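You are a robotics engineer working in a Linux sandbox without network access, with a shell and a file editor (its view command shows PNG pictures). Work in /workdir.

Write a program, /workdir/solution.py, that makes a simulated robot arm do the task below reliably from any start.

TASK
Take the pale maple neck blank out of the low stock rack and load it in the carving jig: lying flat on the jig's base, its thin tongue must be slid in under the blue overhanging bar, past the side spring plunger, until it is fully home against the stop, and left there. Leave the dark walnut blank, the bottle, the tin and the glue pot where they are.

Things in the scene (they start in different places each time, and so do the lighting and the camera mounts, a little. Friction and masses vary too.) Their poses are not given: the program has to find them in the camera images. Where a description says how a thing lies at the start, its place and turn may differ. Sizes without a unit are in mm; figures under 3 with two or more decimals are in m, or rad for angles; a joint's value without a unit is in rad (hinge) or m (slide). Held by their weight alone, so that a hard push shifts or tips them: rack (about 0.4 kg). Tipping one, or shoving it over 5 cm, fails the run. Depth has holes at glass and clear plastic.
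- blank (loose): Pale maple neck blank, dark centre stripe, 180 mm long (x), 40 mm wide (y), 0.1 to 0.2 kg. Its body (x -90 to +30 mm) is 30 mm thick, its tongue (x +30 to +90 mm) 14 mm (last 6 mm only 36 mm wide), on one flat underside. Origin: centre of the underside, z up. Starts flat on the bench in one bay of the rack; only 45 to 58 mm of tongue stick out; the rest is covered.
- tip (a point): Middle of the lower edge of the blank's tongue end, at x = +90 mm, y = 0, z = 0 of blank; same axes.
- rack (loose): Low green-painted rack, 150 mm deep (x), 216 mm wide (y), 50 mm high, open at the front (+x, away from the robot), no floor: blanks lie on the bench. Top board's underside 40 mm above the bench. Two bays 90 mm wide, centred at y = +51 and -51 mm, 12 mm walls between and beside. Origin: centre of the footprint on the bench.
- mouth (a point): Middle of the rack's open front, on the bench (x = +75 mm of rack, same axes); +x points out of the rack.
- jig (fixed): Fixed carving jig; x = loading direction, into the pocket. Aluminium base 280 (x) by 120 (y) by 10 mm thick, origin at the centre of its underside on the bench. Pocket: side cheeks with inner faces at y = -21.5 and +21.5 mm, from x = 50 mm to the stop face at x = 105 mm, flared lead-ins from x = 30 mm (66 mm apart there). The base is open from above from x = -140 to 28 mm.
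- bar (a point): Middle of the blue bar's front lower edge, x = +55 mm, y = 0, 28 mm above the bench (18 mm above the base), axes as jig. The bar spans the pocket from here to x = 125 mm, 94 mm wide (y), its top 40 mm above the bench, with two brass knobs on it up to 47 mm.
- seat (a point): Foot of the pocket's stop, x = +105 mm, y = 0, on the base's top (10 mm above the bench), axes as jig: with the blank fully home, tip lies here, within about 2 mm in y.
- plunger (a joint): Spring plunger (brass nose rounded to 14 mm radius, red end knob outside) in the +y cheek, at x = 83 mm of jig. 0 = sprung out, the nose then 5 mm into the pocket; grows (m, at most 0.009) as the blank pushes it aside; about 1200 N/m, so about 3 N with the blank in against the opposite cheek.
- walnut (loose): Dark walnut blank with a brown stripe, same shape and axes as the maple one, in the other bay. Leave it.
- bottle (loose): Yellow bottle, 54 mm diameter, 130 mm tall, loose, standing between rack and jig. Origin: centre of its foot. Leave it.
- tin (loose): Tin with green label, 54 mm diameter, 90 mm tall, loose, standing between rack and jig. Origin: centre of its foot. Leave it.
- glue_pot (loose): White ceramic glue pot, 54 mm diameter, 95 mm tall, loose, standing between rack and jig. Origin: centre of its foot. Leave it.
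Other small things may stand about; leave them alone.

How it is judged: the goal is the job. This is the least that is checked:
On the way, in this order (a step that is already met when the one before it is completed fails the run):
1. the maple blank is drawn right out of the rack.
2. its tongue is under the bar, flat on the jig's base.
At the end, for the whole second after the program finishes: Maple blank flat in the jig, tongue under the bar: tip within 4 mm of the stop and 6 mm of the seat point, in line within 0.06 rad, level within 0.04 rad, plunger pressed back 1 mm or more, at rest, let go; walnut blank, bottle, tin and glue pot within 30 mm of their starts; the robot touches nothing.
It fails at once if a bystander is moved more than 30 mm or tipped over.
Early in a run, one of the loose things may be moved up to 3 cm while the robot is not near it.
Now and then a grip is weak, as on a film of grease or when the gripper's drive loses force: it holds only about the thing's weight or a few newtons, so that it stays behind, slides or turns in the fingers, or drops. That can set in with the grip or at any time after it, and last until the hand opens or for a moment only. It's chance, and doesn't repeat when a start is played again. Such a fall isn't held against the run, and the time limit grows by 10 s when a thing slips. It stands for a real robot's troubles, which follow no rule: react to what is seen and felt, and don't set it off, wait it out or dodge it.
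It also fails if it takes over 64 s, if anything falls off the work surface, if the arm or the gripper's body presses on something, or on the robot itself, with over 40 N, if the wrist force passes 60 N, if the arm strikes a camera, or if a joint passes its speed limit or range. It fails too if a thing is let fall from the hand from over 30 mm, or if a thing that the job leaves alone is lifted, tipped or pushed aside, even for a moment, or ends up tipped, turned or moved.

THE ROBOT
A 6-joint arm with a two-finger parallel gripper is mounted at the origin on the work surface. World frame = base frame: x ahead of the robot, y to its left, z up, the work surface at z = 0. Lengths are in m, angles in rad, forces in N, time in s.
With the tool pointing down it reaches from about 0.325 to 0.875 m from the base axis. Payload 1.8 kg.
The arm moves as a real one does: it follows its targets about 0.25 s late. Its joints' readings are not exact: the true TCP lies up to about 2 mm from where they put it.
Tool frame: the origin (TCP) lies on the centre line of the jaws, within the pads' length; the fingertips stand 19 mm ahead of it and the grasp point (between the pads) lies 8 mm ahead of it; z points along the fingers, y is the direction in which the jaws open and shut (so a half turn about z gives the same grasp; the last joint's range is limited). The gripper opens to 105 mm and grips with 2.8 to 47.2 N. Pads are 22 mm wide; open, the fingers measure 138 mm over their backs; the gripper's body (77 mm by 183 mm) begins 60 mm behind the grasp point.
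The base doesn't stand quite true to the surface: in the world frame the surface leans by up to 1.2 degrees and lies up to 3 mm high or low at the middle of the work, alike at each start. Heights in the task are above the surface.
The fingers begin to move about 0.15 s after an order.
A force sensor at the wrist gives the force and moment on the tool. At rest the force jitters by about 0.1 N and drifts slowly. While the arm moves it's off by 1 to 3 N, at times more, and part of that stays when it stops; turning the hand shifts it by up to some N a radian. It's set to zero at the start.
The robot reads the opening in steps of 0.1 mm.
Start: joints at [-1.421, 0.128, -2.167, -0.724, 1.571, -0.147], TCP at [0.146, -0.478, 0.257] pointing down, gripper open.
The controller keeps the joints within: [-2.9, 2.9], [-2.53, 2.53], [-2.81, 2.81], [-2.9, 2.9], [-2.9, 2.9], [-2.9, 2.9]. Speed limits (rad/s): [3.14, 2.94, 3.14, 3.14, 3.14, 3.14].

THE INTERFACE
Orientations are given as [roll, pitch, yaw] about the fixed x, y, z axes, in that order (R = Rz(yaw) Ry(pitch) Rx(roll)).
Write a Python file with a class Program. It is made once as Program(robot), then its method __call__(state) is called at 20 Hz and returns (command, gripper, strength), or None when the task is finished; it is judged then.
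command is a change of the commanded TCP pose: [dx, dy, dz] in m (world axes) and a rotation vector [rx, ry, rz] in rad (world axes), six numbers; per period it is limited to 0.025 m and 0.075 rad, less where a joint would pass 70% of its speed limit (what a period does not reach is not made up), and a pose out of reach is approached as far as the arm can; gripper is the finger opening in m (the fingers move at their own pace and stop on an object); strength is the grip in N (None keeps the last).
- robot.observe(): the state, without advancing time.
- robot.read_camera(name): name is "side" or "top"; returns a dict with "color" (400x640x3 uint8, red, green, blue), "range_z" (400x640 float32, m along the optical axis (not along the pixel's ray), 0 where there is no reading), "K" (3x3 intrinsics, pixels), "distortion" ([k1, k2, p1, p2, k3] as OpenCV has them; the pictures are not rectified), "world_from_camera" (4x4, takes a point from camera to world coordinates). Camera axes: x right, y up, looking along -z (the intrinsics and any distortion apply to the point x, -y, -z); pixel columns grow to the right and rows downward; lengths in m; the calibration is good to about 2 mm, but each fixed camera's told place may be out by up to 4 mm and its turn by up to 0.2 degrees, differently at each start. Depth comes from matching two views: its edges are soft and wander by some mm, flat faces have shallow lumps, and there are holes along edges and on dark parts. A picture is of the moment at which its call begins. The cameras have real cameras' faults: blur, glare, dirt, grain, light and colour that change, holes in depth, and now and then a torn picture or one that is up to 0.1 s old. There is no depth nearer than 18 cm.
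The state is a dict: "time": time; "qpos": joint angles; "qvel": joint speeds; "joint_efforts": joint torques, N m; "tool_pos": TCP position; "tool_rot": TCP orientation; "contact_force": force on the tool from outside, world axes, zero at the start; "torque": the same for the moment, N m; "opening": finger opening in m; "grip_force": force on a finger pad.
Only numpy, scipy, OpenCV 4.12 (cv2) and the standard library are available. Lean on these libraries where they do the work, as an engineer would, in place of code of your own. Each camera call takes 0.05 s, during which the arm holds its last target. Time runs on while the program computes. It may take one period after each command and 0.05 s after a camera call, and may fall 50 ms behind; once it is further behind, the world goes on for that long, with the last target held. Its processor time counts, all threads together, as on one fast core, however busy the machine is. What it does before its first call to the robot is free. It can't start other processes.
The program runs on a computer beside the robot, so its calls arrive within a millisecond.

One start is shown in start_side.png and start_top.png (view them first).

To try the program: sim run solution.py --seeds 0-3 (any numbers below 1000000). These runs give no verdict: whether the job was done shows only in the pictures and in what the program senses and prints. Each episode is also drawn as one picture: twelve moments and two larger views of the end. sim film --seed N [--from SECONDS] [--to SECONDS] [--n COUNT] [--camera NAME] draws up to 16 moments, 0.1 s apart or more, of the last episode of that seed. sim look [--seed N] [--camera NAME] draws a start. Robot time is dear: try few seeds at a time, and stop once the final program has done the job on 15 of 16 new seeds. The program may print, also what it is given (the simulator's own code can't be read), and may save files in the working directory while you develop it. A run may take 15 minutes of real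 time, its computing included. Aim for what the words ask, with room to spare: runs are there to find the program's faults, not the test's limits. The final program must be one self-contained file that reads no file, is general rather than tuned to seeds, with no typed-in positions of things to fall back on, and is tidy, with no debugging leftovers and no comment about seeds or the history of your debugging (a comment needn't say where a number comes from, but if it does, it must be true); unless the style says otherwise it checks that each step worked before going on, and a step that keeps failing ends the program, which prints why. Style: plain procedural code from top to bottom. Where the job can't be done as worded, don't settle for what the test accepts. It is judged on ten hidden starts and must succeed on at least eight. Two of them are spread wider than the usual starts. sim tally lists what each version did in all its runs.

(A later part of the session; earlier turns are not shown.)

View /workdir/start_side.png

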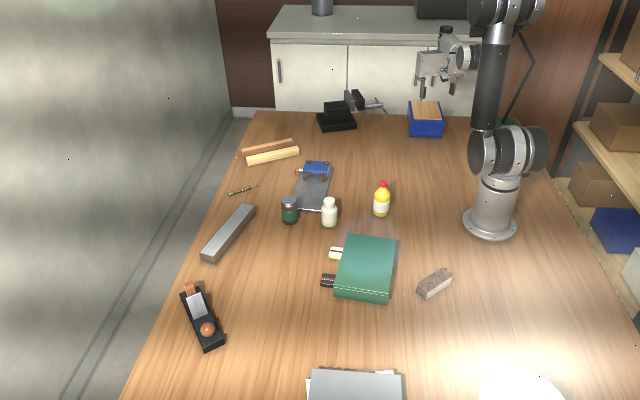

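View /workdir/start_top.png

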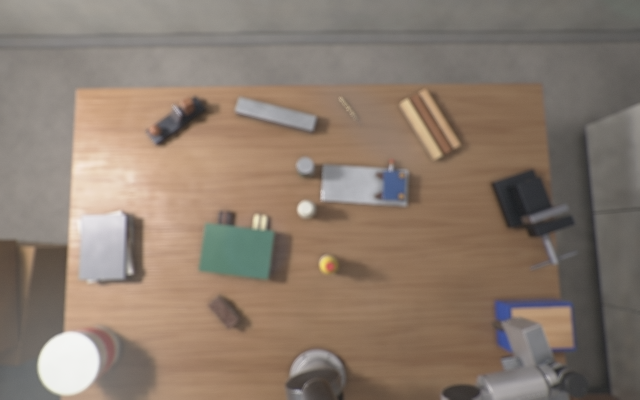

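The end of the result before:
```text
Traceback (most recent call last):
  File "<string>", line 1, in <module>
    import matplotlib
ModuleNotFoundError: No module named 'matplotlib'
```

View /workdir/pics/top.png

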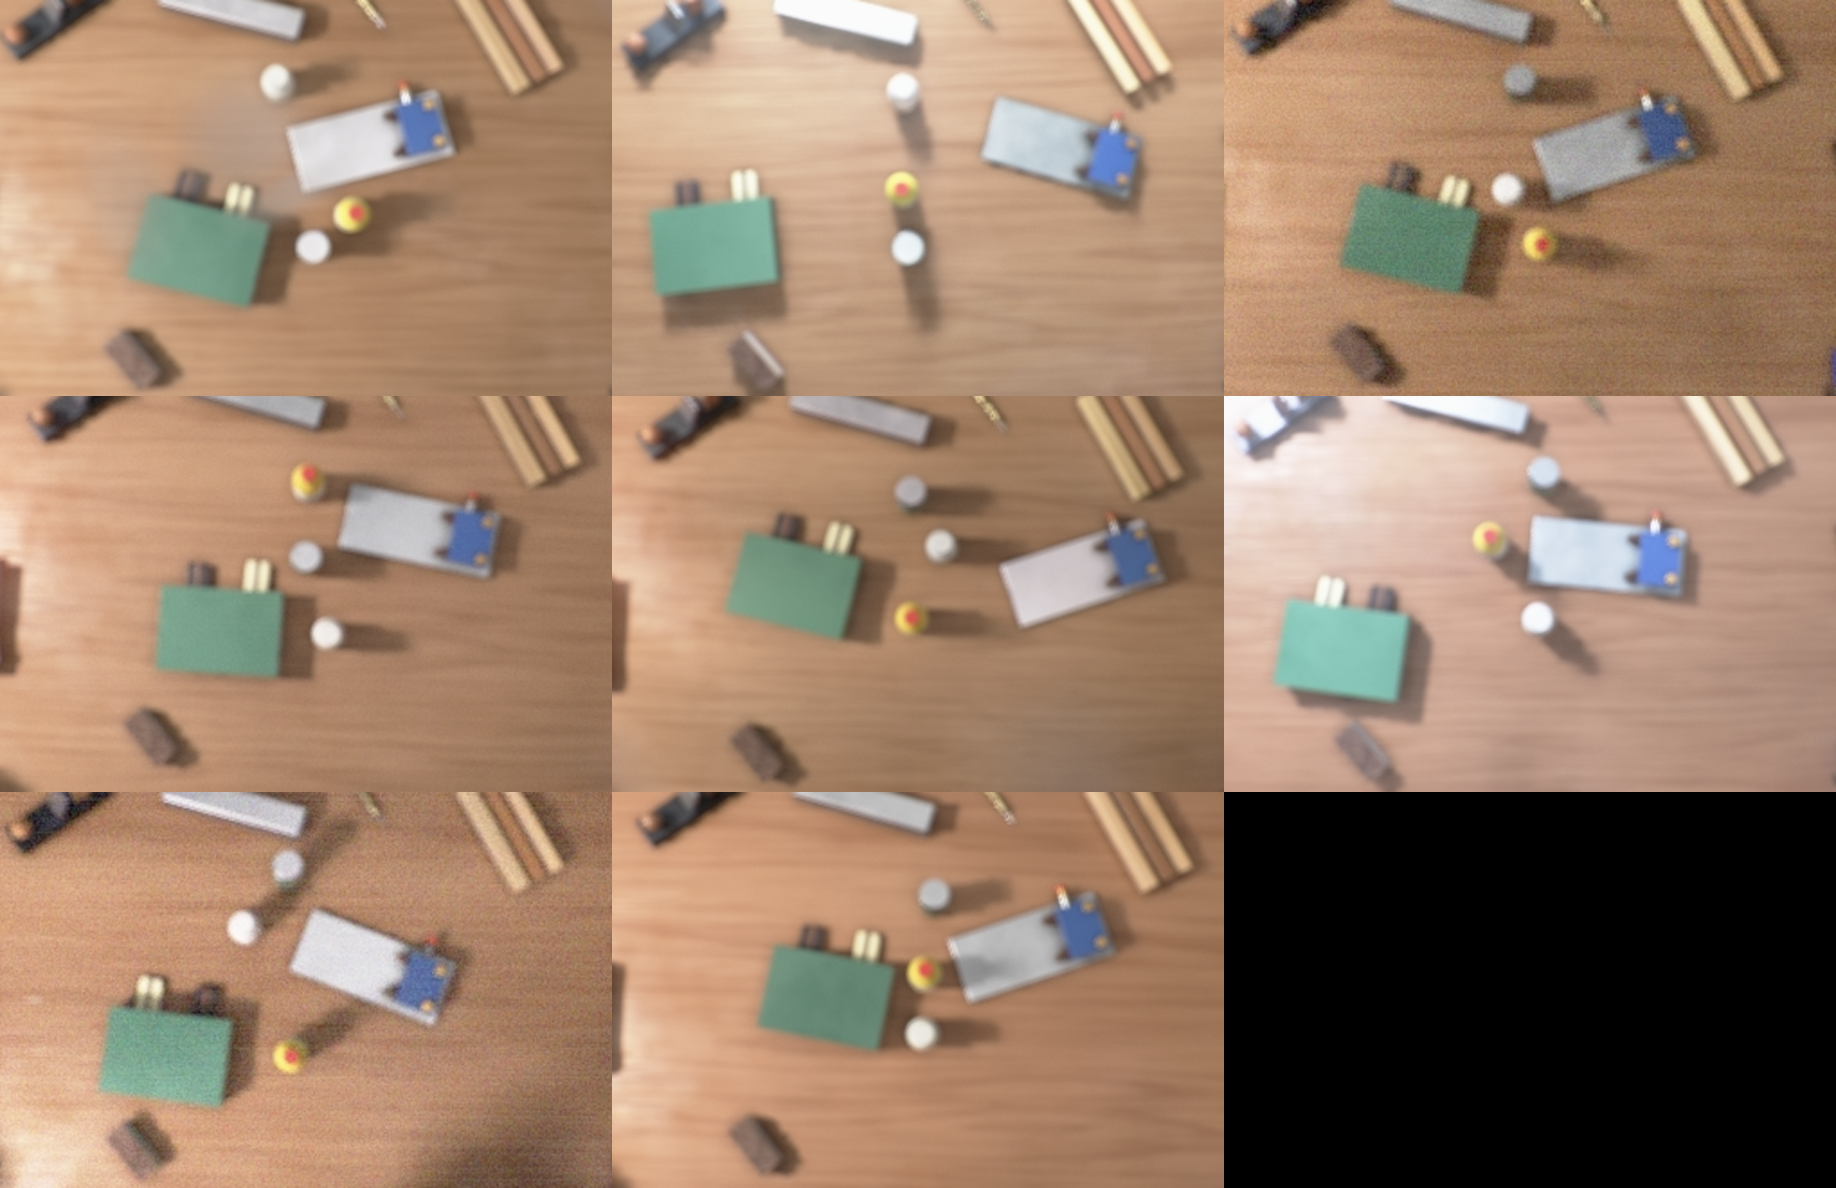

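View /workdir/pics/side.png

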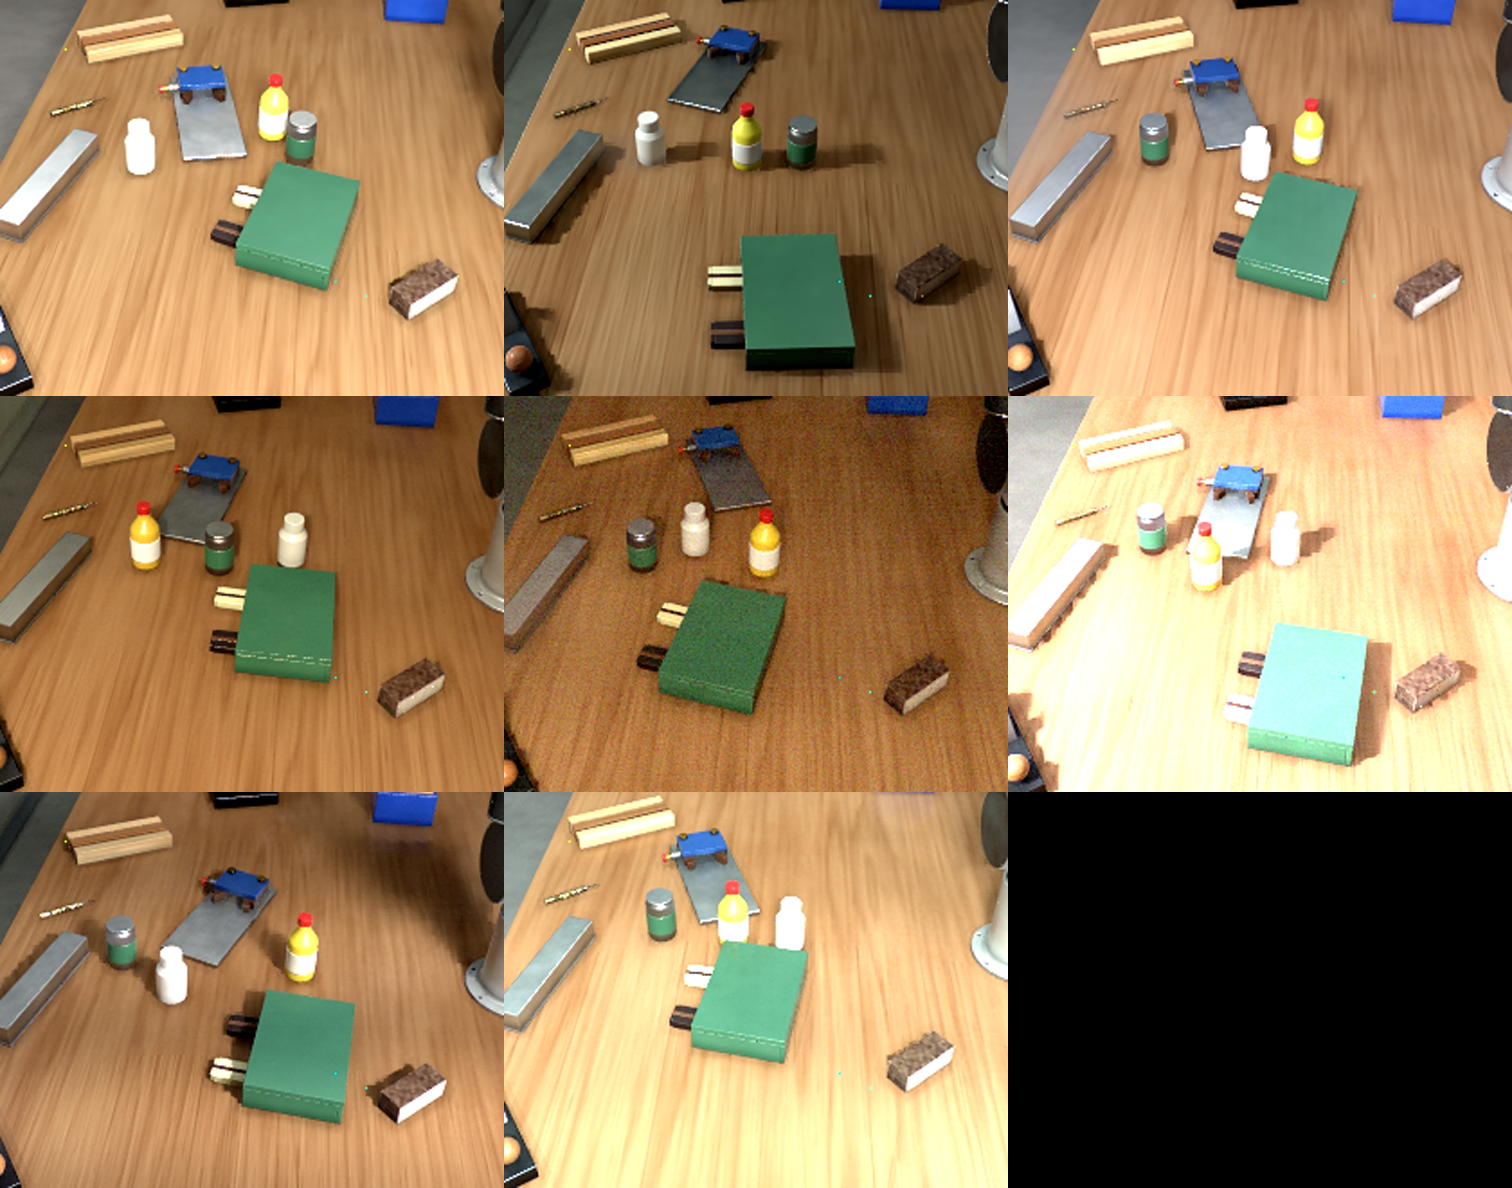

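```bash
cd /workdir; cat > v2.py <<'E'
import pickle,numpy as np,cv2
def cloud(c,z):
    h,w=z.shape
    u,v=np.meshgrid(np.arange(w,dtype=np.float32),np.arange(h,dtype=np.float32))
    n=cv2.undistortPoints(np.stack([u,v],-1).reshape(-1,1,2),c['K'],np.array(c['distortion'])).reshape(h,w,2)
    p=np.stack([n[...,0]*z,-n[...,1]*z,-z],-1)
    T=c['world_from_camera']; return p@T[:3,:3].T+T[:3,3]
if __name__=='__main__':
  for n,(x0,x1,y0,y1) in (('top',(150,490,110,330)),('side',(200,480,130,350))):
    ims=[]
    for i in range(8):
        d=pickle.load(open(f'data/s{i}.pkl','rb'))
        Z=np.array([c['range_z'] for c in d[n]]); z=Z.sum(0)/np.maximum((Z>0).sum(0),1)
        P=cloud(d[n][0],z)
        m=(z>0)&(abs(P[...,2])<.02)&(P[...,0]>.25)&(P[...,0]<.85)&(abs(P[...,1])<.45)
        Q=P[m]; k=np.ones(len(Q),bool)
        for it in range(5):
            A=np.c_[Q[:,:2]-[.55,0],np.ones(len(Q))]; co=np.linalg.lstsq(A[k],Q[k,2],rcond=None)[0]; r=Q[:,2]-A@co; k=abs(r)<2.5*r[k].std()
        print(n,i,co.round(4),r[k].std().round(4),'temporal',np.median(Z.std(0)[m]))
        H=P[...,2]-((P[...,0]-.55)*co[0]+P[...,1]*co[1]+co[2])
        im=cv2.applyColorMap(np.clip((H+.01)/.07*255,0,255).astype(np.uint8),cv2.COLORMAP_TURBO); im[z==0]=0
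        ims.append(cv2.resize(im[y0:y1,x0:x1],None,fx=1.8,fy=1.8,interpolation=cv2.INTER_NEAREST))
    ims.append(ims[0]*0)
    cv2.imwrite(f'pics/{n}.png',np.vstack([np.hstack(ims[k:k+3]) for k in (0,3,6)]))
E
python3 v2.py
```

View /workdir/pics/top.png

View /workdir/pics/side.png

```text
top 0 [0.0018 0.0135 0.0039] 0.0018 temporal 0.0025008945
top 1 [0.0003 0.0163 0.0065] 0.0019 temporal 0.0025770448
top 2 [0.0041 0.012  0.0053] 0.0019 temporal 0.0025794816
top 3 [0.0018 0.0099 0.0054] 0.0019 temporal 0.0025743472
top 4 [ 0.0001  0.0116 -0.0028] 0.002 temporal 0.0026199126
top 5 [0.0011 0.0131 0.0011] 0.0019 temporal 0.0025676566
top 6 [0.0028 0.0093 0.0032] 0.0019 temporal 0.0025359448
top 7 [ 0.0038  0.0108 -0.0007] 0.0019 temporal 0.0025310754
side 0 [-0.0011  0.0128  0.0008] 0.0022 temporal 0.0031641605
side 1 [ 0.0006  0.0115 -0.0009] 0.0027 temporal 0.0034222566
side 2 [ 0.0045  0.0114 -0.003 ] 0.0025 temporal 0.0033217066
side 3 [0.0025 0.0081 0.0058] 0.0025 temporal 0.0032142135
side 4 [ 0.0012  0.0144 -0.0028] 0.0024 temporal 0.0032508364
side 5 [ 0.0028  0.0139 -0.0006] 0.0026 temporal 0.0033508847
side 6 [0.0041 0.0117 0.0119] 0.0023 temporal 0.003166011
side 7 [0.0028 0.0109 0.0042] 0.0023 temporal 0.0031284834
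```

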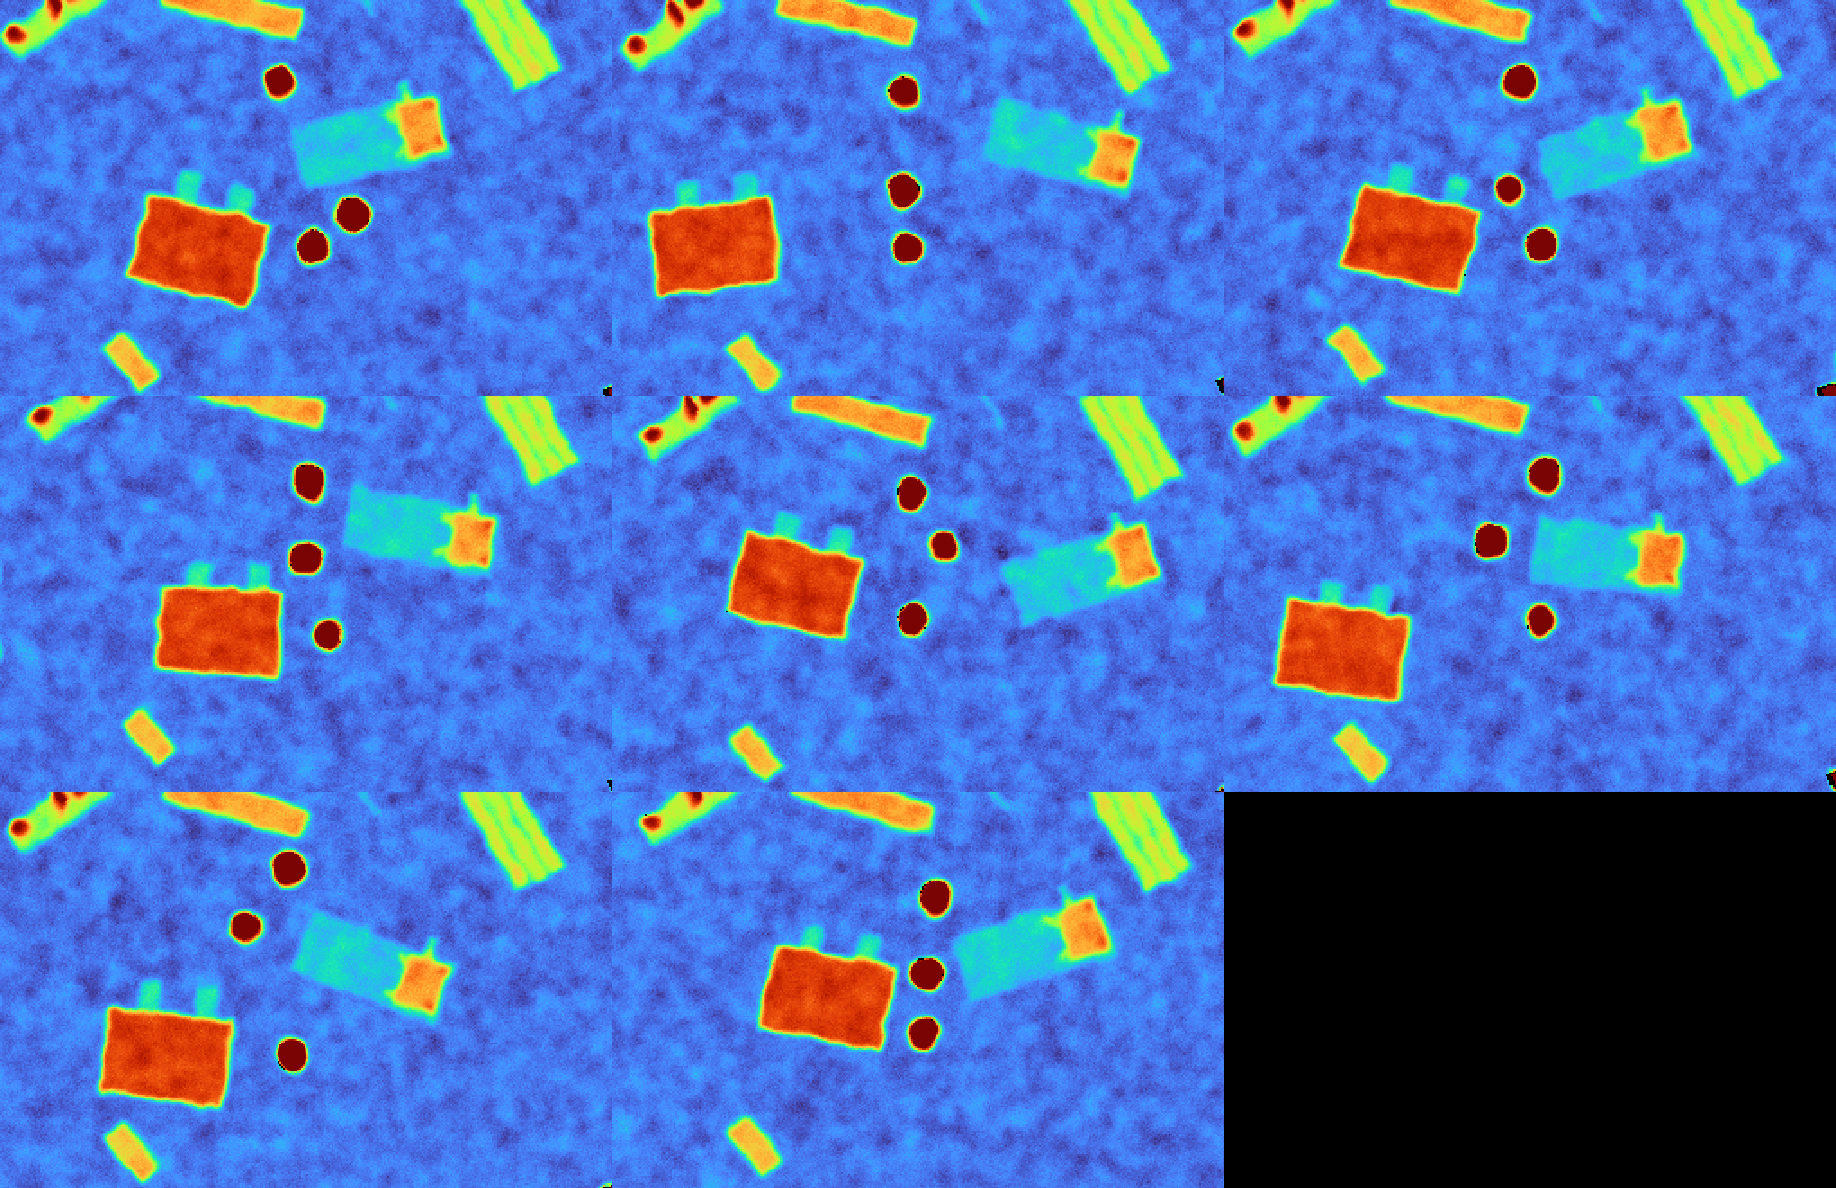

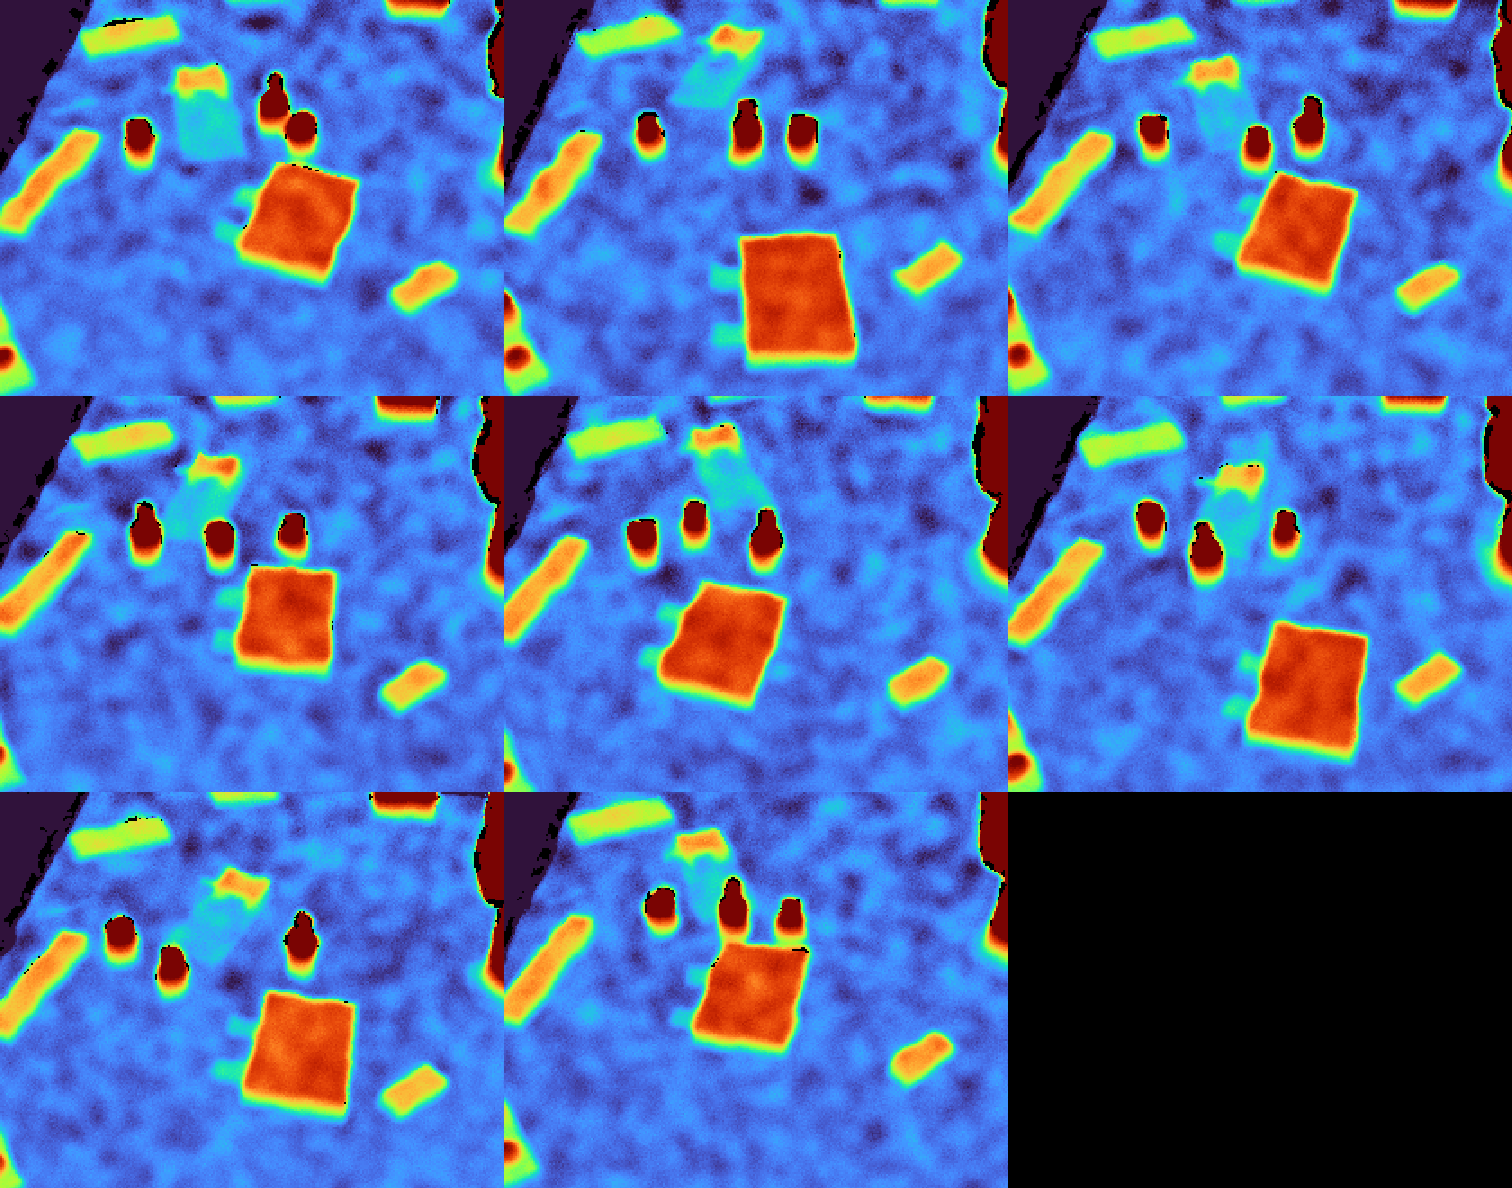

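```bash
cd /workdir; cat > exp1.py <<'E'
import numpy as np, pickle
from scipy.spatial.transform import Rotation as Rot
class Program:
    def __init__(s, robot): s.r=robot; s.g=s.run(); s.log=[]; s.op=.105; s.f=20; s.pics={}
    def __call__(s, st):
        s.st=st
        if not s.log: s.p=st['tool_pos'].copy(); s.R=Rot.from_euler('xyz',st['tool_rot'])
        s.log.append((st,s.p.copy()))
        try: return next(s.g)
        except StopIteration:
            pickle.dump((s.log,s.pics),open('data/exp1.pkl','wb')); return None
    def step(s,p,R):
        c=np.r_[p-s.p,(R*s.R.inv()).as_rotvec()]; s.p=np.array(p,float); s.R=R
        return c,s.op,s.f
    def move(s,p,yaw,T,pitch=0):
        R=Rot.from_euler('xyz',[np.pi,pitch,yaw]); p0=s.p.copy(); R0=s.R; rv=(R*R0.inv()).as_rotvec(); n=int(T*20)
        for i in range(1,n+1):
            u=i/n; u=u*u*(3-2*u); yield s.step(p0+(np.array(p)-p0)*u,Rot.from_rotvec(rv*u)*R0)
        for i in range(12): yield s.step(s.p,s.R)
    def snap(s,k):
        s.pics[k]=(s.st,[s.r.read_camera('side') for i in range(3)],[s.r.read_camera('top') for i in range(3)]); print(k,s.st['time'],s.st['tool_pos']-s.p,s.st['qpos'],s.st['contact_force'])
    def run(s):
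        yield from s.move([.45,-.2,.32],-.5,2)
        yield from s.move([.45,.2,.35],.3,2)
        yield from s.move([.4,.6,.42],np.pi/2,2.5); s.snap('a')
        s.op=0
        yield from s.move([.4,.6,.42],0,2); s.snap('b')
        s.op=.06
        yield from s.move([.4,.6,.42],np.pi/2,2); s.snap('c')
        yield from s.move([.55,.42,.25],0,2); s.snap('d')
        yield from s.move([.55,.42,.025],0,2)
        f0=s.st['contact_force']
        for i in range(100):
            yield s.step(s.p-[0,0,.0005],s.R)
            if s.st['contact_force'][2]-f0[2]>5: break
        for i in range(15): yield s.step(s.p,s.R)
        for k in range(4):
            yield s.step(s.p+[0,0,.001],s.R)
            for i in range(10): yield s.step(s.p,s.R)
        yield from s.move([.55,.42,.1],0,1)
E
sim run exp1.py --seeds 3
cat > v3.py <<'E'
import pickle,numpy as np,cv2
np.set_printoptions(precision=4,suppress=True,linewidth=200)
log,pics=pickle.load(open('data/exp1.pkl','rb'))
cv2.imwrite('pics/a.png',np.vstack([np.hstack([pics[k][1][0]['color'][...,::-1] for k in ks]) for ks in ('ab','cd')]))
for i,(st,p) in enumerate(log):
    if i<55 and i%2==0 or i>len(log)-130: print(round(st['time'],2),p,(st['tool_pos']-p)*1000,st['contact_force'].round(2),st['torque'].round(2))
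E
python3 v3.py
```

View /workdir/pics/a.png

```text
seed 3: ran (25.95 s)
  peaks (forces smoothed over 0.04 s; joint_speed as a share of its limit): {'wrist_N': 35.29, 'joint_speed': 0.37}
  printed:
    a 8.3 [ 0.00021317 -0.00086108  0.00126895] [ 0.88018191  0.50778545 -1.07241347 -0.01175892  1.57105906 -0.69014428] [-1.70054638 -1.28001496 -0.15080498]
    b 11.2 [ 8.24105228e-05 -3.75975120e-04  3.71732042e-04] [ 0.88118806  0.50995571 -1.07051211 -0.01009283  1.56947821  0.88053508] [-1.15315724  0.14732196 -0.13331336]
    c 14.1 [-0.00019169 -0.00015653  0.00035985] [ 0.88120327  0.50996089 -1.07052196 -0.01007887  1.57120343 -0.68962044] [-1.68518066 -1.11970829 -0.13983888]
    d 17.0 [-0.00017136 -0.0001326   0.00152578] [ 0.54654581  0.55448213 -1.55030692 -0.53642072  1.56996257  0.54556128] [-1.21587616  0.22879862 -0.08096111]
seed 3 drawn, picture: /workdir/pics/film_9_3.png
1 run
0.0 [ 0.1462 -0.4776  0.2566] [0. 0. 0.] [0. 0. 0.] [-0.  0.  0.]
0.1 [ 0.1484 -0.4756  0.257 ] [-2.2225 -2.0192 -0.4364] [-0.05 -0.   -0.02] [-0.01  0.01 -0.01]
0.2 [ 0.1547 -0.4698  0.2584] [-8.5167 -7.7899 -1.7707] [ 0.01 -0.08  0.03] [-0. -0. -0.]
0.3 [ 0.1646 -0.4607  0.2604] [-17.5327 -16.63    -2.596 ] [-0.82  0.07 -0.98] [-0.01  0.03  0.  ]
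0.4 [ 0.1778 -0.4487  0.2632] [-25.1894 -25.0671  -2.7129] [-0.63 -0.24 -0.39] [-0.02  0.03 -0.01]
0.5 [ 0.1937 -0.4342  0.2665] [-31.789  -30.6633  -4.5624] [-1.21 -1.45  0.15] [-0.02  0.03 -0.01]
0.6 [ 0.2118 -0.4176  0.2703] [-37.4583 -35.7832  -6.0207] [-0.68  0.7   0.48] [-0.01  0.02 -0.  ]
0.7 [ 0.2318 -0.3994  0.2744] [-42.4516 -40.7527  -6.9197] [-0.08  0.41  0.03] [-0.02  0.02 -0.01]
0.8 [ 0.2531 -0.3799  0.2789] [-46.6646 -44.9795  -7.6513] [-0.8   0.46 -1.65] [-0.    0.02  0.  ]
0.9 [ 0.2754 -0.3595  0.2835] [-49.8888 -48.2138  -8.1784] [ 0.07  1.3  -1.02] [-0.01  0.01 -0.  ]
1.0 [ 0.2981 -0.3388  0.2883] [-51.9922 -50.4603  -8.4393] [-0.57  0.6  -0.64] [0.   0.01 0.  ]
1.1 [ 0.3208 -0.318   0.293 ] [-53.0234 -51.6259  -8.5451] [ 0.38  0.15 -0.84] [-0.01  0.   -0.01]
1.2 [ 0.3431 -0.2977  0.2977] [-53.6865 -50.6197 -10.0503] [-0.42 -0.23 -0.52] [-0. -0. -0.]
1.3 [ 0.3644 -0.2782  0.3021] [-54.2356 -47.4145 -13.2242] [-0.65 -0.34 -0.66] [0.03 0.02 0.  ]
1.4 [ 0.3844 -0.26    0.3063] [-52.4886 -45.3695 -13.2166] [-0.3  -0.34 -0.39] [ 0.01 -0.   -0.01]
1.5 [ 0.4025 -0.2434  0.3101] [-49.4553 -42.5293 -11.9037] [-1.2   0.4  -1.74] [ 0.01 -0.01  0.  ]
1.6 [ 0.4184 -0.2289  0.3134] [-45.3996 -38.47    -8.5578] [-1.13 -0.5   1.91] [ 0.03 -0.   -0.  ]
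1.7 [ 0.4315 -0.2169  0.3161] [-40.1511 -33.3545  -5.8538] [0.23 0.47 1.46] [ 0.02 -0.01 -0.01]
1.8 [ 0.4415 -0.2078  0.3182] [-33.8148 -27.1507  -4.5838] [-0.18 -0.19 -0.21] [ 0.03 -0.01  0.  ]
1.9 [ 0.4478 -0.202   0.3195] [-26.3226 -19.9011  -3.2966] [-0.31 -0.38 -1.39] [ 0.04 -0.01 -0.  ]
2.0 [ 0.45 -0.2   0.32] [-17.5756 -11.674   -1.5183] [-0.89  0.87  0.38] [ 0.04 -0.01 -0.  ]
2.1 [ 0.45 -0.2   0.32] [-9.0584 -5.3353  0.3344] [-1.23  0.33  0.24] [ 0.04 -0.01 -0.  ]
2.2 [ 0.45 -0.2   0.32] [-4.1759 -2.2857  0.5303] [-0.6   0.55 -0.33] [ 0.03 -0.01 -0.  ]
2.3 [ 0.45 -0.2   0.32] [-1.9953 -1.1613  0.4469] [-0.45  0.12 -0.24] [ 0.02  0.   -0.01]
2.4 [ 0.45 -0.2   0.32] [-1.0068 -0.8238  0.6748] [-0.93  0.08  0.22] [ 0.01  0.   -0.01]
2.5 [ 0.45 -0.2   0.32] [-0.5356 -0.7214  0.8654] [-0.84 -0.08 -0.35] [ 0.02  0.01 -0.01]
2.6 [ 0.45 -0.2   0.32] [-0.2885 -0.6758  0.9428] [-0.83  0.13 -0.43] [ 0.01  0.   -0.01]
2.7 [ 0.45   -0.1971  0.3202] [-0.1201 -3.513   0.7139] [-0.93  0.21 -0.46] [ 0.02  0.01 -0.01]
18.25 [0.55   0.42   0.1459] [ 0.2786 -0.367  38.894 ] [-0.11  0.7  -0.26] [0.02 0.01 0.  ]
18.3 [0.55   0.42   0.1375] [ 0.312  -0.3725 39.6531] [-0.64  1.27  0.65] [ 0.02  0.01 -0.  ]
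18.35 [0.55   0.42   0.1291] [ 0.3139 -0.3826 40.1277] [-0.95  0.95  0.2 ] [ 0.01  0.01 -0.  ]
18.4 [0.55   0.42   0.1207] [ 0.2913 -0.3822 40.3909] [-1.81  0.24 -0.05] [0.02 0.02 0.  ]
18.45 [0.55   0.42   0.1124] [ 0.3048 -0.3878 40.5213] [-1.21  0.87  0.31] [ 0.02  0.02 -0.01]
18.5 [0.55   0.42   0.1042] [ 0.2624 -0.3761 40.3832] [0.07 0.34 0.5 ] [ 0.02  0.01 -0.01]
18.55 [0.55   0.42   0.0962] [ 0.2323 -0.4121 40.0312] [-0.07  0.85 -0.24] [ 0.02  0.02 -0.  ]
18.6 [0.55   0.42   0.0884] [ 0.2299 -0.4407 39.4869] [-0.48  0.84 -0.16] [0.02 0.01 0.  ]
18.65 [0.55   0.42   0.0808] [ 0.1835 -0.4401 38.7124] [-1.39  0.73  0.11] [ 0.02  0.01 -0.  ]
18.7 [0.55   0.42   0.0736] [ 0.1135 -0.4433 37.714 ] [-1.83  1.19 -1.04] [ 0.02  0.01 -0.  ]
18.75 [0.55   0.42   0.0667] [ 0.1304 -0.5104 36.6126] [-1.66  0.53 -0.86] [ 0.02  0.01 -0.01]
18.8 [0.55   0.42   0.0602] [ 0.056  -0.5629 35.1479] [-1.25  0.19 -0.25] [ 0.02  0.01 -0.  ]
18.85 [0.55  0.42  0.054] [-0.0233 -0.5539 33.565 ] [-1.85 -0.21 -0.05] [ 0.02  0.01 -0.  ]
18.9 [0.55   0.42   0.0484] [-0.0707 -0.6273 31.7396] [-0.62  0.35 -0.25] [ 0.02  0.01 -0.  ]
18.95 [0.55   0.42   0.0433] [-0.1517 -0.6454 29.7367] [-0.63  0.68  0.38] [0.02 0.01 0.  ]
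19.0 [0.55   0.42   0.0387] [-0.3529 -0.7594 27.4247] [-1.28  0.26 -0.02] [ 0.03  0.01 -0.  ]
19.05 [0.55   0.42   0.0347] [-0.6326 -0.9537 24.8219] [-1.1   0.48 -0.13] [ 0.02  0.   -0.  ]
19.1 [0.55   0.42   0.0313] [-1.059  -1.2013 21.944 ] [-1.47  0.11 -0.58] [ 0.02  0.01 -0.  ]
19.15 [0.55   0.42   0.0286] [-1.4981 -1.4775 18.8631] [-0.53  0.38 -0.82] [ 0.02  0.01 -0.  ]
19.2 [0.55   0.42   0.0266] [-2.0035 -1.7888 15.5231] [-0.69 -0.13 -0.58] [ 0.02  0.01 -0.  ]
19.25 [0.55   0.42   0.0254] [-2.519  -2.1059 11.9843] [-0.98 -0.42  0.33] [ 0.02  0.01 -0.  ]
19.3 [0.55  0.42  0.025] [-2.9847 -2.3865  8.2848] [-0.6   0.16 -0.39] [ 0.02  0.02 -0.  ]
19.35 [0.55  0.42  0.025] [-3.0233 -2.3775  5.1838] [-1.6  -0.49 -0.34] [0.01 0.02 0.  ]
19.4 [0.55  0.42  0.025] [-2.4549 -2.0152  3.3393] [-0.88 -0.49 -0.53] [ 0.02  0.01 -0.  ]
19.45 [0.55  0.42  0.025] [-1.7954 -1.6516  2.2471] [-1.33  0.07 -0.29] [0.02 0.01 0.  ]
19.5 [0.55  0.42  0.025] [-1.2988 -1.3425  1.6788] [-2.15 -1.16  1.15] [-0.09  0.25  0.04]
19.55 [0.55  0.42  0.025] [-0.8402 -1.0606  1.6206] [-4.54 -2.25  4.04] [-0.21  0.72  0.16]
19.6 [0.55  0.42  0.025] [-0.4798 -0.8691  1.6795] [-1.06 -0.09 -0.09] [ 0.02  0.01 -0.  ]
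19.65 [0.55  0.42  0.025] [-0.2056 -0.7089  1.7223] [-0.95  0.01  0.03] [0.01 0.   0.  ]
19.7 [0.55  0.42  0.025] [-0.0515 -0.6033  1.6742] [-0.86  0.05 -0.05] [ 0.02  0.   -0.  ]
19.75 [0.55  0.42  0.025] [ 0.0163 -0.5451  1.6179] [-2.84 -1.26  2.52] [-0.13  0.36  0.08]
19.8 [0.55  0.42  0.025] [ 0.0625 -0.5066  1.5759] [-3.42 -1.78  3.3 ] [-0.16  0.48  0.1 ]
19.85 [0.55  0.42  0.025] [ 0.1279 -0.4896  1.5856] [-4.09 -2.2   3.96] [-0.22  0.62  0.13]
19.9 [0.55  0.42  0.025] [ 0.1324 -0.4931  1.5291] [-5.45 -2.94  5.71] [-0.33  0.85  0.18]
19.95 [0.55   0.42   0.0245] [ 0.115  -0.4578  2.0299] [-5.96 -3.41  6.41] [-0.38  0.97  0.21]
20.0 [0.55  0.42  0.024] [ 0.129  -0.4833  2.535 ] [-6.2  -3.36  6.63] [-0.4   1.    0.21]
20.05 [0.55   0.42   0.0235] [ 0.1085 -0.4671  3.0393] [-7.03 -4.2   7.66] [-0.49  1.19  0.25]
20.1 [0.55  0.42  0.023] [ 0.1641 -0.4411  3.5319] [-9.56 -6.29 10.77] [-0.74  1.68  0.35]
20.15 [0.55  0.42  0.023] [ 0.1773 -0.4489  3.4434] [-13.49  -9.15  15.31] [-1.1  2.4  0.5]
20.2 [0.55  0.42  0.023] [ 0.1988 -0.3623  3.4264] [-17.48 -12.1   20.26] [-1.49  3.21  0.67]
20.25 [0.55  0.42  0.023] [ 0.2262 -0.3464  3.3991] [-20.98 -14.72  24.23] [-1.82  3.88  0.8 ]
20.3 [0.55  0.42  0.023] [ 0.3842 -0.2648  3.4051] [-13.73  -8.3   17.2 ] [-0.98  2.56  0.56]
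20.35 [0.55  0.42  0.023] [ 0.4195 -0.2301  3.3677] [-18.92 -12.49  23.32] [-1.45  3.44  0.71]
20.4 [0.55  0.42  0.023] [ 0.4162 -0.2164  3.3324] [-21.01 -14.19  25.66] [-1.68  3.86  0.8 ]
20.45 [0.55  0.42  0.023] [ 0.4077 -0.224   3.3072] [-21.07 -14.27  25.51] [-1.66  3.86  0.8 ]
20.5 [0.55  0.42  0.023] [ 0.428  -0.1932  3.3393] [-20.97 -14.04  25.46] [-1.66  3.86  0.8 ]
20.55 [0.55  0.42  0.023] [ 0.4333 -0.2049  3.3457] [-20.96 -14.06  25.53] [-1.66  3.86  0.8 ]
20.6 [0.55  0.42  0.023] [ 0.4166 -0.1977  3.3418] [-20.96 -14.12  25.51] [-1.65  3.86  0.8 ]
20.65 [0.55  0.42  0.023] [ 0.4419 -0.2189  3.3584] [-20.98 -14.08  25.53] [-1.66  3.85  0.79]
20.7 [0.55  0.42  0.023] [ 0.4216 -0.2217  3.3408] [-20.95 -14.07  25.58] [-1.66  3.86  0.8 ]
20.75 [0.55  0.42  0.023] [ 0.4316 -0.1887  3.3704] [-21.01 -14.04  25.47] [-1.66  3.86  0.8 ]
20.8 [0.55  0.42  0.023] [ 0.3888 -0.2011  3.3032] [-20.98 -13.95  25.6 ] [-1.66  3.86  0.8 ]
20.85 [0.55  0.42  0.023] [ 0.4034 -0.1988  3.3195] [-20.94 -14.05  25.51] [-1.65  3.85  0.8 ]
20.9 [0.55  0.42  0.024] [ 0.4114 -0.2088  2.3119] [-20.92 -14.13  25.38] [-1.66  3.86  0.8 ]
20.95 [0.55  0.42  0.024] [ 0.4318 -0.2172  2.313 ] [-20.89 -14.04  25.53] [-1.65  3.86  0.81]
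21.0 [0.55  0.42  0.024] [ 0.4256 -0.1997  2.349 ] [-20.91 -13.98  25.56] [-1.65  3.85  0.8 ]
21.05 [0.55  0.42  0.024] [ 0.3928 -0.2052  2.3125] [-20.87 -14.14  25.45] [-1.66  3.85  0.8 ]
21.1 [0.55  0.42  0.024] [ 0.4049 -0.199   2.3245] [-20.95 -14.04  25.57] [-1.66  3.86  0.8 ]
21.15 [0.55  0.42  0.024] [ 0.3916 -0.2038  2.3089] [-20.88 -14.08  25.47] [-1.66  3.85  0.8 ]
21.2 [0.55  0.42  0.024] [ 0.4108 -0.2028  2.3454] [-20.84 -14.01  25.46] [-1.66  3.85  0.8 ]
21.25 [0.55  0.42  0.024] [ 0.4165 -0.2232  2.3234] [-20.89 -14.15  25.47] [-1.65  3.86  0.8 ]
21.3 [0.55  0.42  0.024] [ 0.3842 -0.2108  2.302 ] [-20.95 -14.07  25.51] [-1.66  3.85  0.8 ]
21.35 [0.55  0.42  0.024] [ 0.4205 -0.2087  2.3385] [-21.01 -14.06  25.45] [-1.65  3.86  0.8 ]
21.4 [0.55  0.42  0.024] [ 0.4246 -0.2383  2.3341] [-20.92 -14.18  25.53] [-1.66  3.86  0.8 ]
21.45 [0.55  0.42  0.025] [ 0.4108 -0.2053  1.3317] [-20.94 -14.06  25.53] [-1.66  3.86  0.79]
21.5 [0.55  0.42  0.025] [ 0.4304 -0.2039  1.3335] [-20.97 -14.07  25.49] [-1.66  3.86  0.79]
21.55 [0.55  0.42  0.025] [ 0.3966 -0.197   1.3209] [-20.95 -14.02  25.48] [-1.66  3.84  0.81]
21.6 [0.55  0.42  0.025] [ 0.4011 -0.2223  1.3072] [-20.98 -13.96  25.49] [-1.65  3.86  0.8 ]
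21.65 [0.55  0.42  0.025] [ 0.4233 -0.2458  1.3049] [-20.99 -14.14  25.4 ] [-1.65  3.86  0.81]
21.7 [0.55  0.42  0.025] [ 0.4316 -0.1973  1.3691] [-20.88 -14.03  25.5 ] [-1.66  3.86  0.8 ]
21.75 [0.55  0.42  0.025] [ 0.4078 -0.2174  1.3028] [-20.97 -14.02  25.55] [-1.66  3.86  0.8 ]
21.8 [0.55  0.42  0.025] [ 0.4404 -0.1983  1.363 ] [-20.92 -14.1   25.44] [-1.66  3.85  0.81]
21.85 [0.55  0.42  0.025] [ 0.4283 -0.2012  1.3479] [-20.86 -14.09  25.51] [-1.66  3.86  0.8 ]
21.9 [0.55  0.42  0.025] [ 0.4191 -0.2151  1.3355] [-20.86 -14.05  25.43] [-1.66  3.85  0.79]
21.95 [0.55  0.42  0.025] [ 0.437  -0.2137  1.346 ] [-20.93 -14.06  25.53] [-1.65  3.86  0.8 ]
22.0 [0.55  0.42  0.026] [ 0.4444 -0.2235  0.3575] [-20.87 -14.07  25.47] [-1.66  3.86  0.8 ]
22.05 [0.55  0.42  0.026] [ 0.4126 -0.1945  0.3325] [-20.92 -14.08  25.45] [-1.65  3.86  0.81]
22.1 [0.55  0.42  0.026] [ 0.3953 -0.1863  0.3171] [-20.94 -14.08  25.53] [-1.66  3.85  0.8 ]
22.15 [0.55  0.42  0.026] [ 0.4222 -0.1782  0.3384] [-20.89 -14.09  25.49] [-1.66  3.85  0.79]
22.2 [0.55  0.42  0.026] [ 0.3868 -0.2118  0.2988] [-20.99 -13.97  25.45] [-1.65  3.86  0.8 ]
22.25 [0.55  0.42  0.026] [ 0.4224 -0.2274  0.3356] [-20.88 -13.95  25.39] [-1.65  3.86  0.8 ]
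22.3 [0.55  0.42  0.026] [ 0.4188 -0.1838  0.3443] [-20.95 -14.08  25.44] [-1.66  3.85  0.79]
22.35 [0.55  0.42  0.026] [ 0.4385 -0.1909  0.3602] [-20.93 -14.03  25.55] [-1.66  3.85  0.8 ]
22.4 [0.55  0.42  0.026] [ 0.4343 -0.2213  0.3505] [-20.99 -14.05  25.46] [-1.65  3.86  0.8 ]
22.45 [0.55  0.42  0.026] [ 0.3923 -0.2249  0.2996] [-21.   -14.08  25.56] [-1.66  3.85  0.81]
22.5 [0.55  0.42  0.026] [ 0.4183 -0.1996  0.3482] [-20.81 -14.03  25.45] [-1.66  3.85  0.8 ]
22.55 [0.55  0.42  0.027] [ 0.4116 -0.2113 -0.6779] [-20.77 -14.11  25.47] [-1.66  3.86  0.81]
22.6 [0.55  0.42  0.027] [ 0.4104 -0.2135 -0.6668] [-20.9  -14.06  25.55] [-1.66  3.85  0.81]
22.65 [0.55  0.42  0.027] [ 0.4231 -0.2053 -0.6567] [-20.86 -14.16  25.63] [-1.65  3.86  0.81]
22.7 [0.55  0.42  0.027] [ 0.397  -0.2209 -0.6921] [-20.93 -14.    25.49] [-1.65  3.85  0.8 ]
22.75 [0.55  0.42  0.027] [ 0.417  -0.216  -0.6701] [-20.89 -13.98  25.51] [-1.66  3.86  0.81]
22.8 [0.55  0.42  0.027] [ 0.4046 -0.217  -0.6804] [-20.8  -14.08  25.54] [-1.66  3.85  0.81]
22.85 [0.55  0.42  0.027] [ 0.4184 -0.1973 -0.6537] [-20.84 -13.95  25.6 ] [-1.65  3.85  0.8 ]
22.9 [0.55  0.42  0.027] [ 0.4584 -0.2275 -0.6427] [-20.9  -14.02  25.55] [-1.65  3.85  0.81]
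22.95 [0.55  0.42  0.027] [ 0.4401 -0.2164 -0.6535] [-20.87 -14.02  25.61] [-1.65  3.86  0.8 ]
23.0 [0.55  0.42  0.027] [ 0.396  -0.1776 -0.6614] [-20.93 -14.07  25.5 ] [-1.66  3.86  0.8 ]
23.05 [0.55  0.42  0.027] [ 0.4109 -0.2084 -0.6728] [-20.89 -14.09  25.47] [-1.65  3.86  0.8 ]
23.1 [0.55   0.42   0.0275] [ 0.3799 -0.1928 -1.2206] [-20.97 -13.97  25.57] [-1.65  3.86  0.8 ]
23.15 [0.55  0.42  0.029] [ 0.4028 -0.1957 -2.7113] [-20.84 -14.    25.43] [-1.66  3.86  0.8 ]
23.2 [0.55   0.42   0.0314] [ 0.3979 -0.2014 -5.1053] [-20.81 -14.01  25.42] [-1.65  3.85  0.8 ]
23.25 [0.55   0.42   0.0346] [ 0.4386 -0.2143 -8.222 ] [-20.9  -13.97  25.47] [-1.65  3.85  0.8 ]
23.3 [0.55   0.42   0.0384] [  0.5483  -0.165  -11.8976] [-4.39 -1.18  4.95] [-0.07  0.8   0.19]
23.35 [0.55   0.42   0.0428] [  0.4732  -0.2938 -16.0357] [-0.83 -0.31 -0.16] [-0.  0. -0.]
23.4 [0.55   0.42   0.0476] [  0.1128  -0.4819 -20.1995] [-0.73 -0.28 -0.72] [ 0.    0.01 -0.  ]
23.45 [0.55   0.42   0.0527] [  0.0517  -0.5309 -23.0795] [-1.03  0.56 -1.18] [ 0.01  0.01 -0.  ]
23.5 [0.55  0.42  0.058] [  0.56    -0.2487 -24.236 ] [-0.71 -0.24 -1.2 ] [ 0.02  0.02 -0.01]
23.55 [0.55   0.42   0.0635] [  1.34     0.2366 -24.1611] [-0.47  0.26 -0.07] [ 0.01  0.01 -0.  ]
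23.6 [0.55  0.42  0.069] [  2.2113   0.7736 -23.3219] [-0.51  0.02 -0.52] [ 0.02  0.01 -0.  ]
23.65 [0.55   0.42   0.0743] [  2.9341   1.2404 -22.1889] [-0.14  0.47  0.5 ] [ 0.04 -0.02  0.  ]
23.7 [0.55   0.42   0.0794] [  2.8867   1.1652 -21.6256] [-1.11 -0.16  0.01] [ 0.02  0.02 -0.01]
23.75 [0.55   0.42   0.0842] [  2.3995   0.8987 -21.2728] [-0.6  -0.03 -0.24] [0.02 0.01 0.01]
23.8 [0.55   0.42   0.0886] [  1.9377   0.6007 -20.6132] [-0.88  0.89 -0.72] [ 0.01  0.01 -0.  ]
23.85 [0.55   0.42   0.0924] [  1.5506   0.411  -19.5557] [-0.89  0.94 -0.59] [ 0.01  0.02 -0.01]
23.9 [0.55   0.42   0.0956] [  1.337    0.2305 -17.9091] [-0.66  0.9   0.23] [ 0.01  0.02 -0.  ]
23.95 [0.55  0.42  0.098] [  1.0919   0.1401 -15.75  ] [-0.96  0.74  0.23] [0.02 0.01 0.01]
24.0 [0.55   0.42   0.0995] [  0.9538   0.038  -12.9727] [-0.8   0.39 -0.45] [0.02 0.01 0.  ]
24.05 [0.55 0.42 0.1 ] [ 0.8658 -0.0442 -9.5999] [-0.22  0.66  0.1 ] [ 0.02  0.01 -0.  ]
24.1 [0.55 0.42 0.1 ] [ 0.7351 -0.0705 -6.3299] [-0.92  0.65  0.03] [0.02 0.01 0.01]
24.15 [0.55 0.42 0.1 ] [ 0.6555 -0.1529 -3.71  ] [-1.37  0.13 -0.1 ] [ 0.01  0.01 -0.01]
24.2 [0.55 0.42 0.1 ] [ 0.5734 -0.2031 -1.7872] [-0.87  0.17 -0.12] [ 0.01  0.02 -0.  ]
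24.25 [0.55 0.42 0.1 ] [ 0.4292 -0.291  -0.7232] [-0.85  0.47 -0.1 ] [ 0.02  0.01 -0.  ]
24.3 [0.55 0.42 0.1 ] [ 0.3027 -0.3848 -0.2014] [-1.18  0.34 -0.11] [ 0.02  0.01 -0.  ]
24.35 [0.55 0.42 0.1 ] [ 0.1334 -0.4432 -0.0557] [-0.96  0.4  -0.3 ] [ 0.01  0.01 -0.  ]
24.4 [0.55 0.42 0.1 ] [ 0.0477 -0.5646 -0.0323] [-1.19  0.3  -0.25] [0.02 0.02 0.  ]
24.45 [0.55 0.42 0.1 ] [-0.0335 -0.5742 -0.0245] [-1.09  0.14 -0.28] [ 0.01  0.01 -0.  ]
24.5 [0.55 0.42 0.1 ] [-0.0553 -0.6098  0.0063] [-1.12  0.33 -0.21] [ 0.02  0.02 -0.  ]
24.55 [0.55 0.42 0.1 ] [-0.0715 -0.6249  0.1041] [-1.09  0.3  -0.33] [0.02 0.01 0.  ]
24.6 [0.55 0.42 0.1 ] [-0.0357 -0.6014  0.2667] [-0.99  0.25 -0.08] [ 0.02  0.01 -0.01]
24.65 [0.55 0.42 0.1 ] [-0.033  -0.5674  0.4277] [-0.86  0.26 -0.22] [ 0.02  0.02 -0.  ]
```

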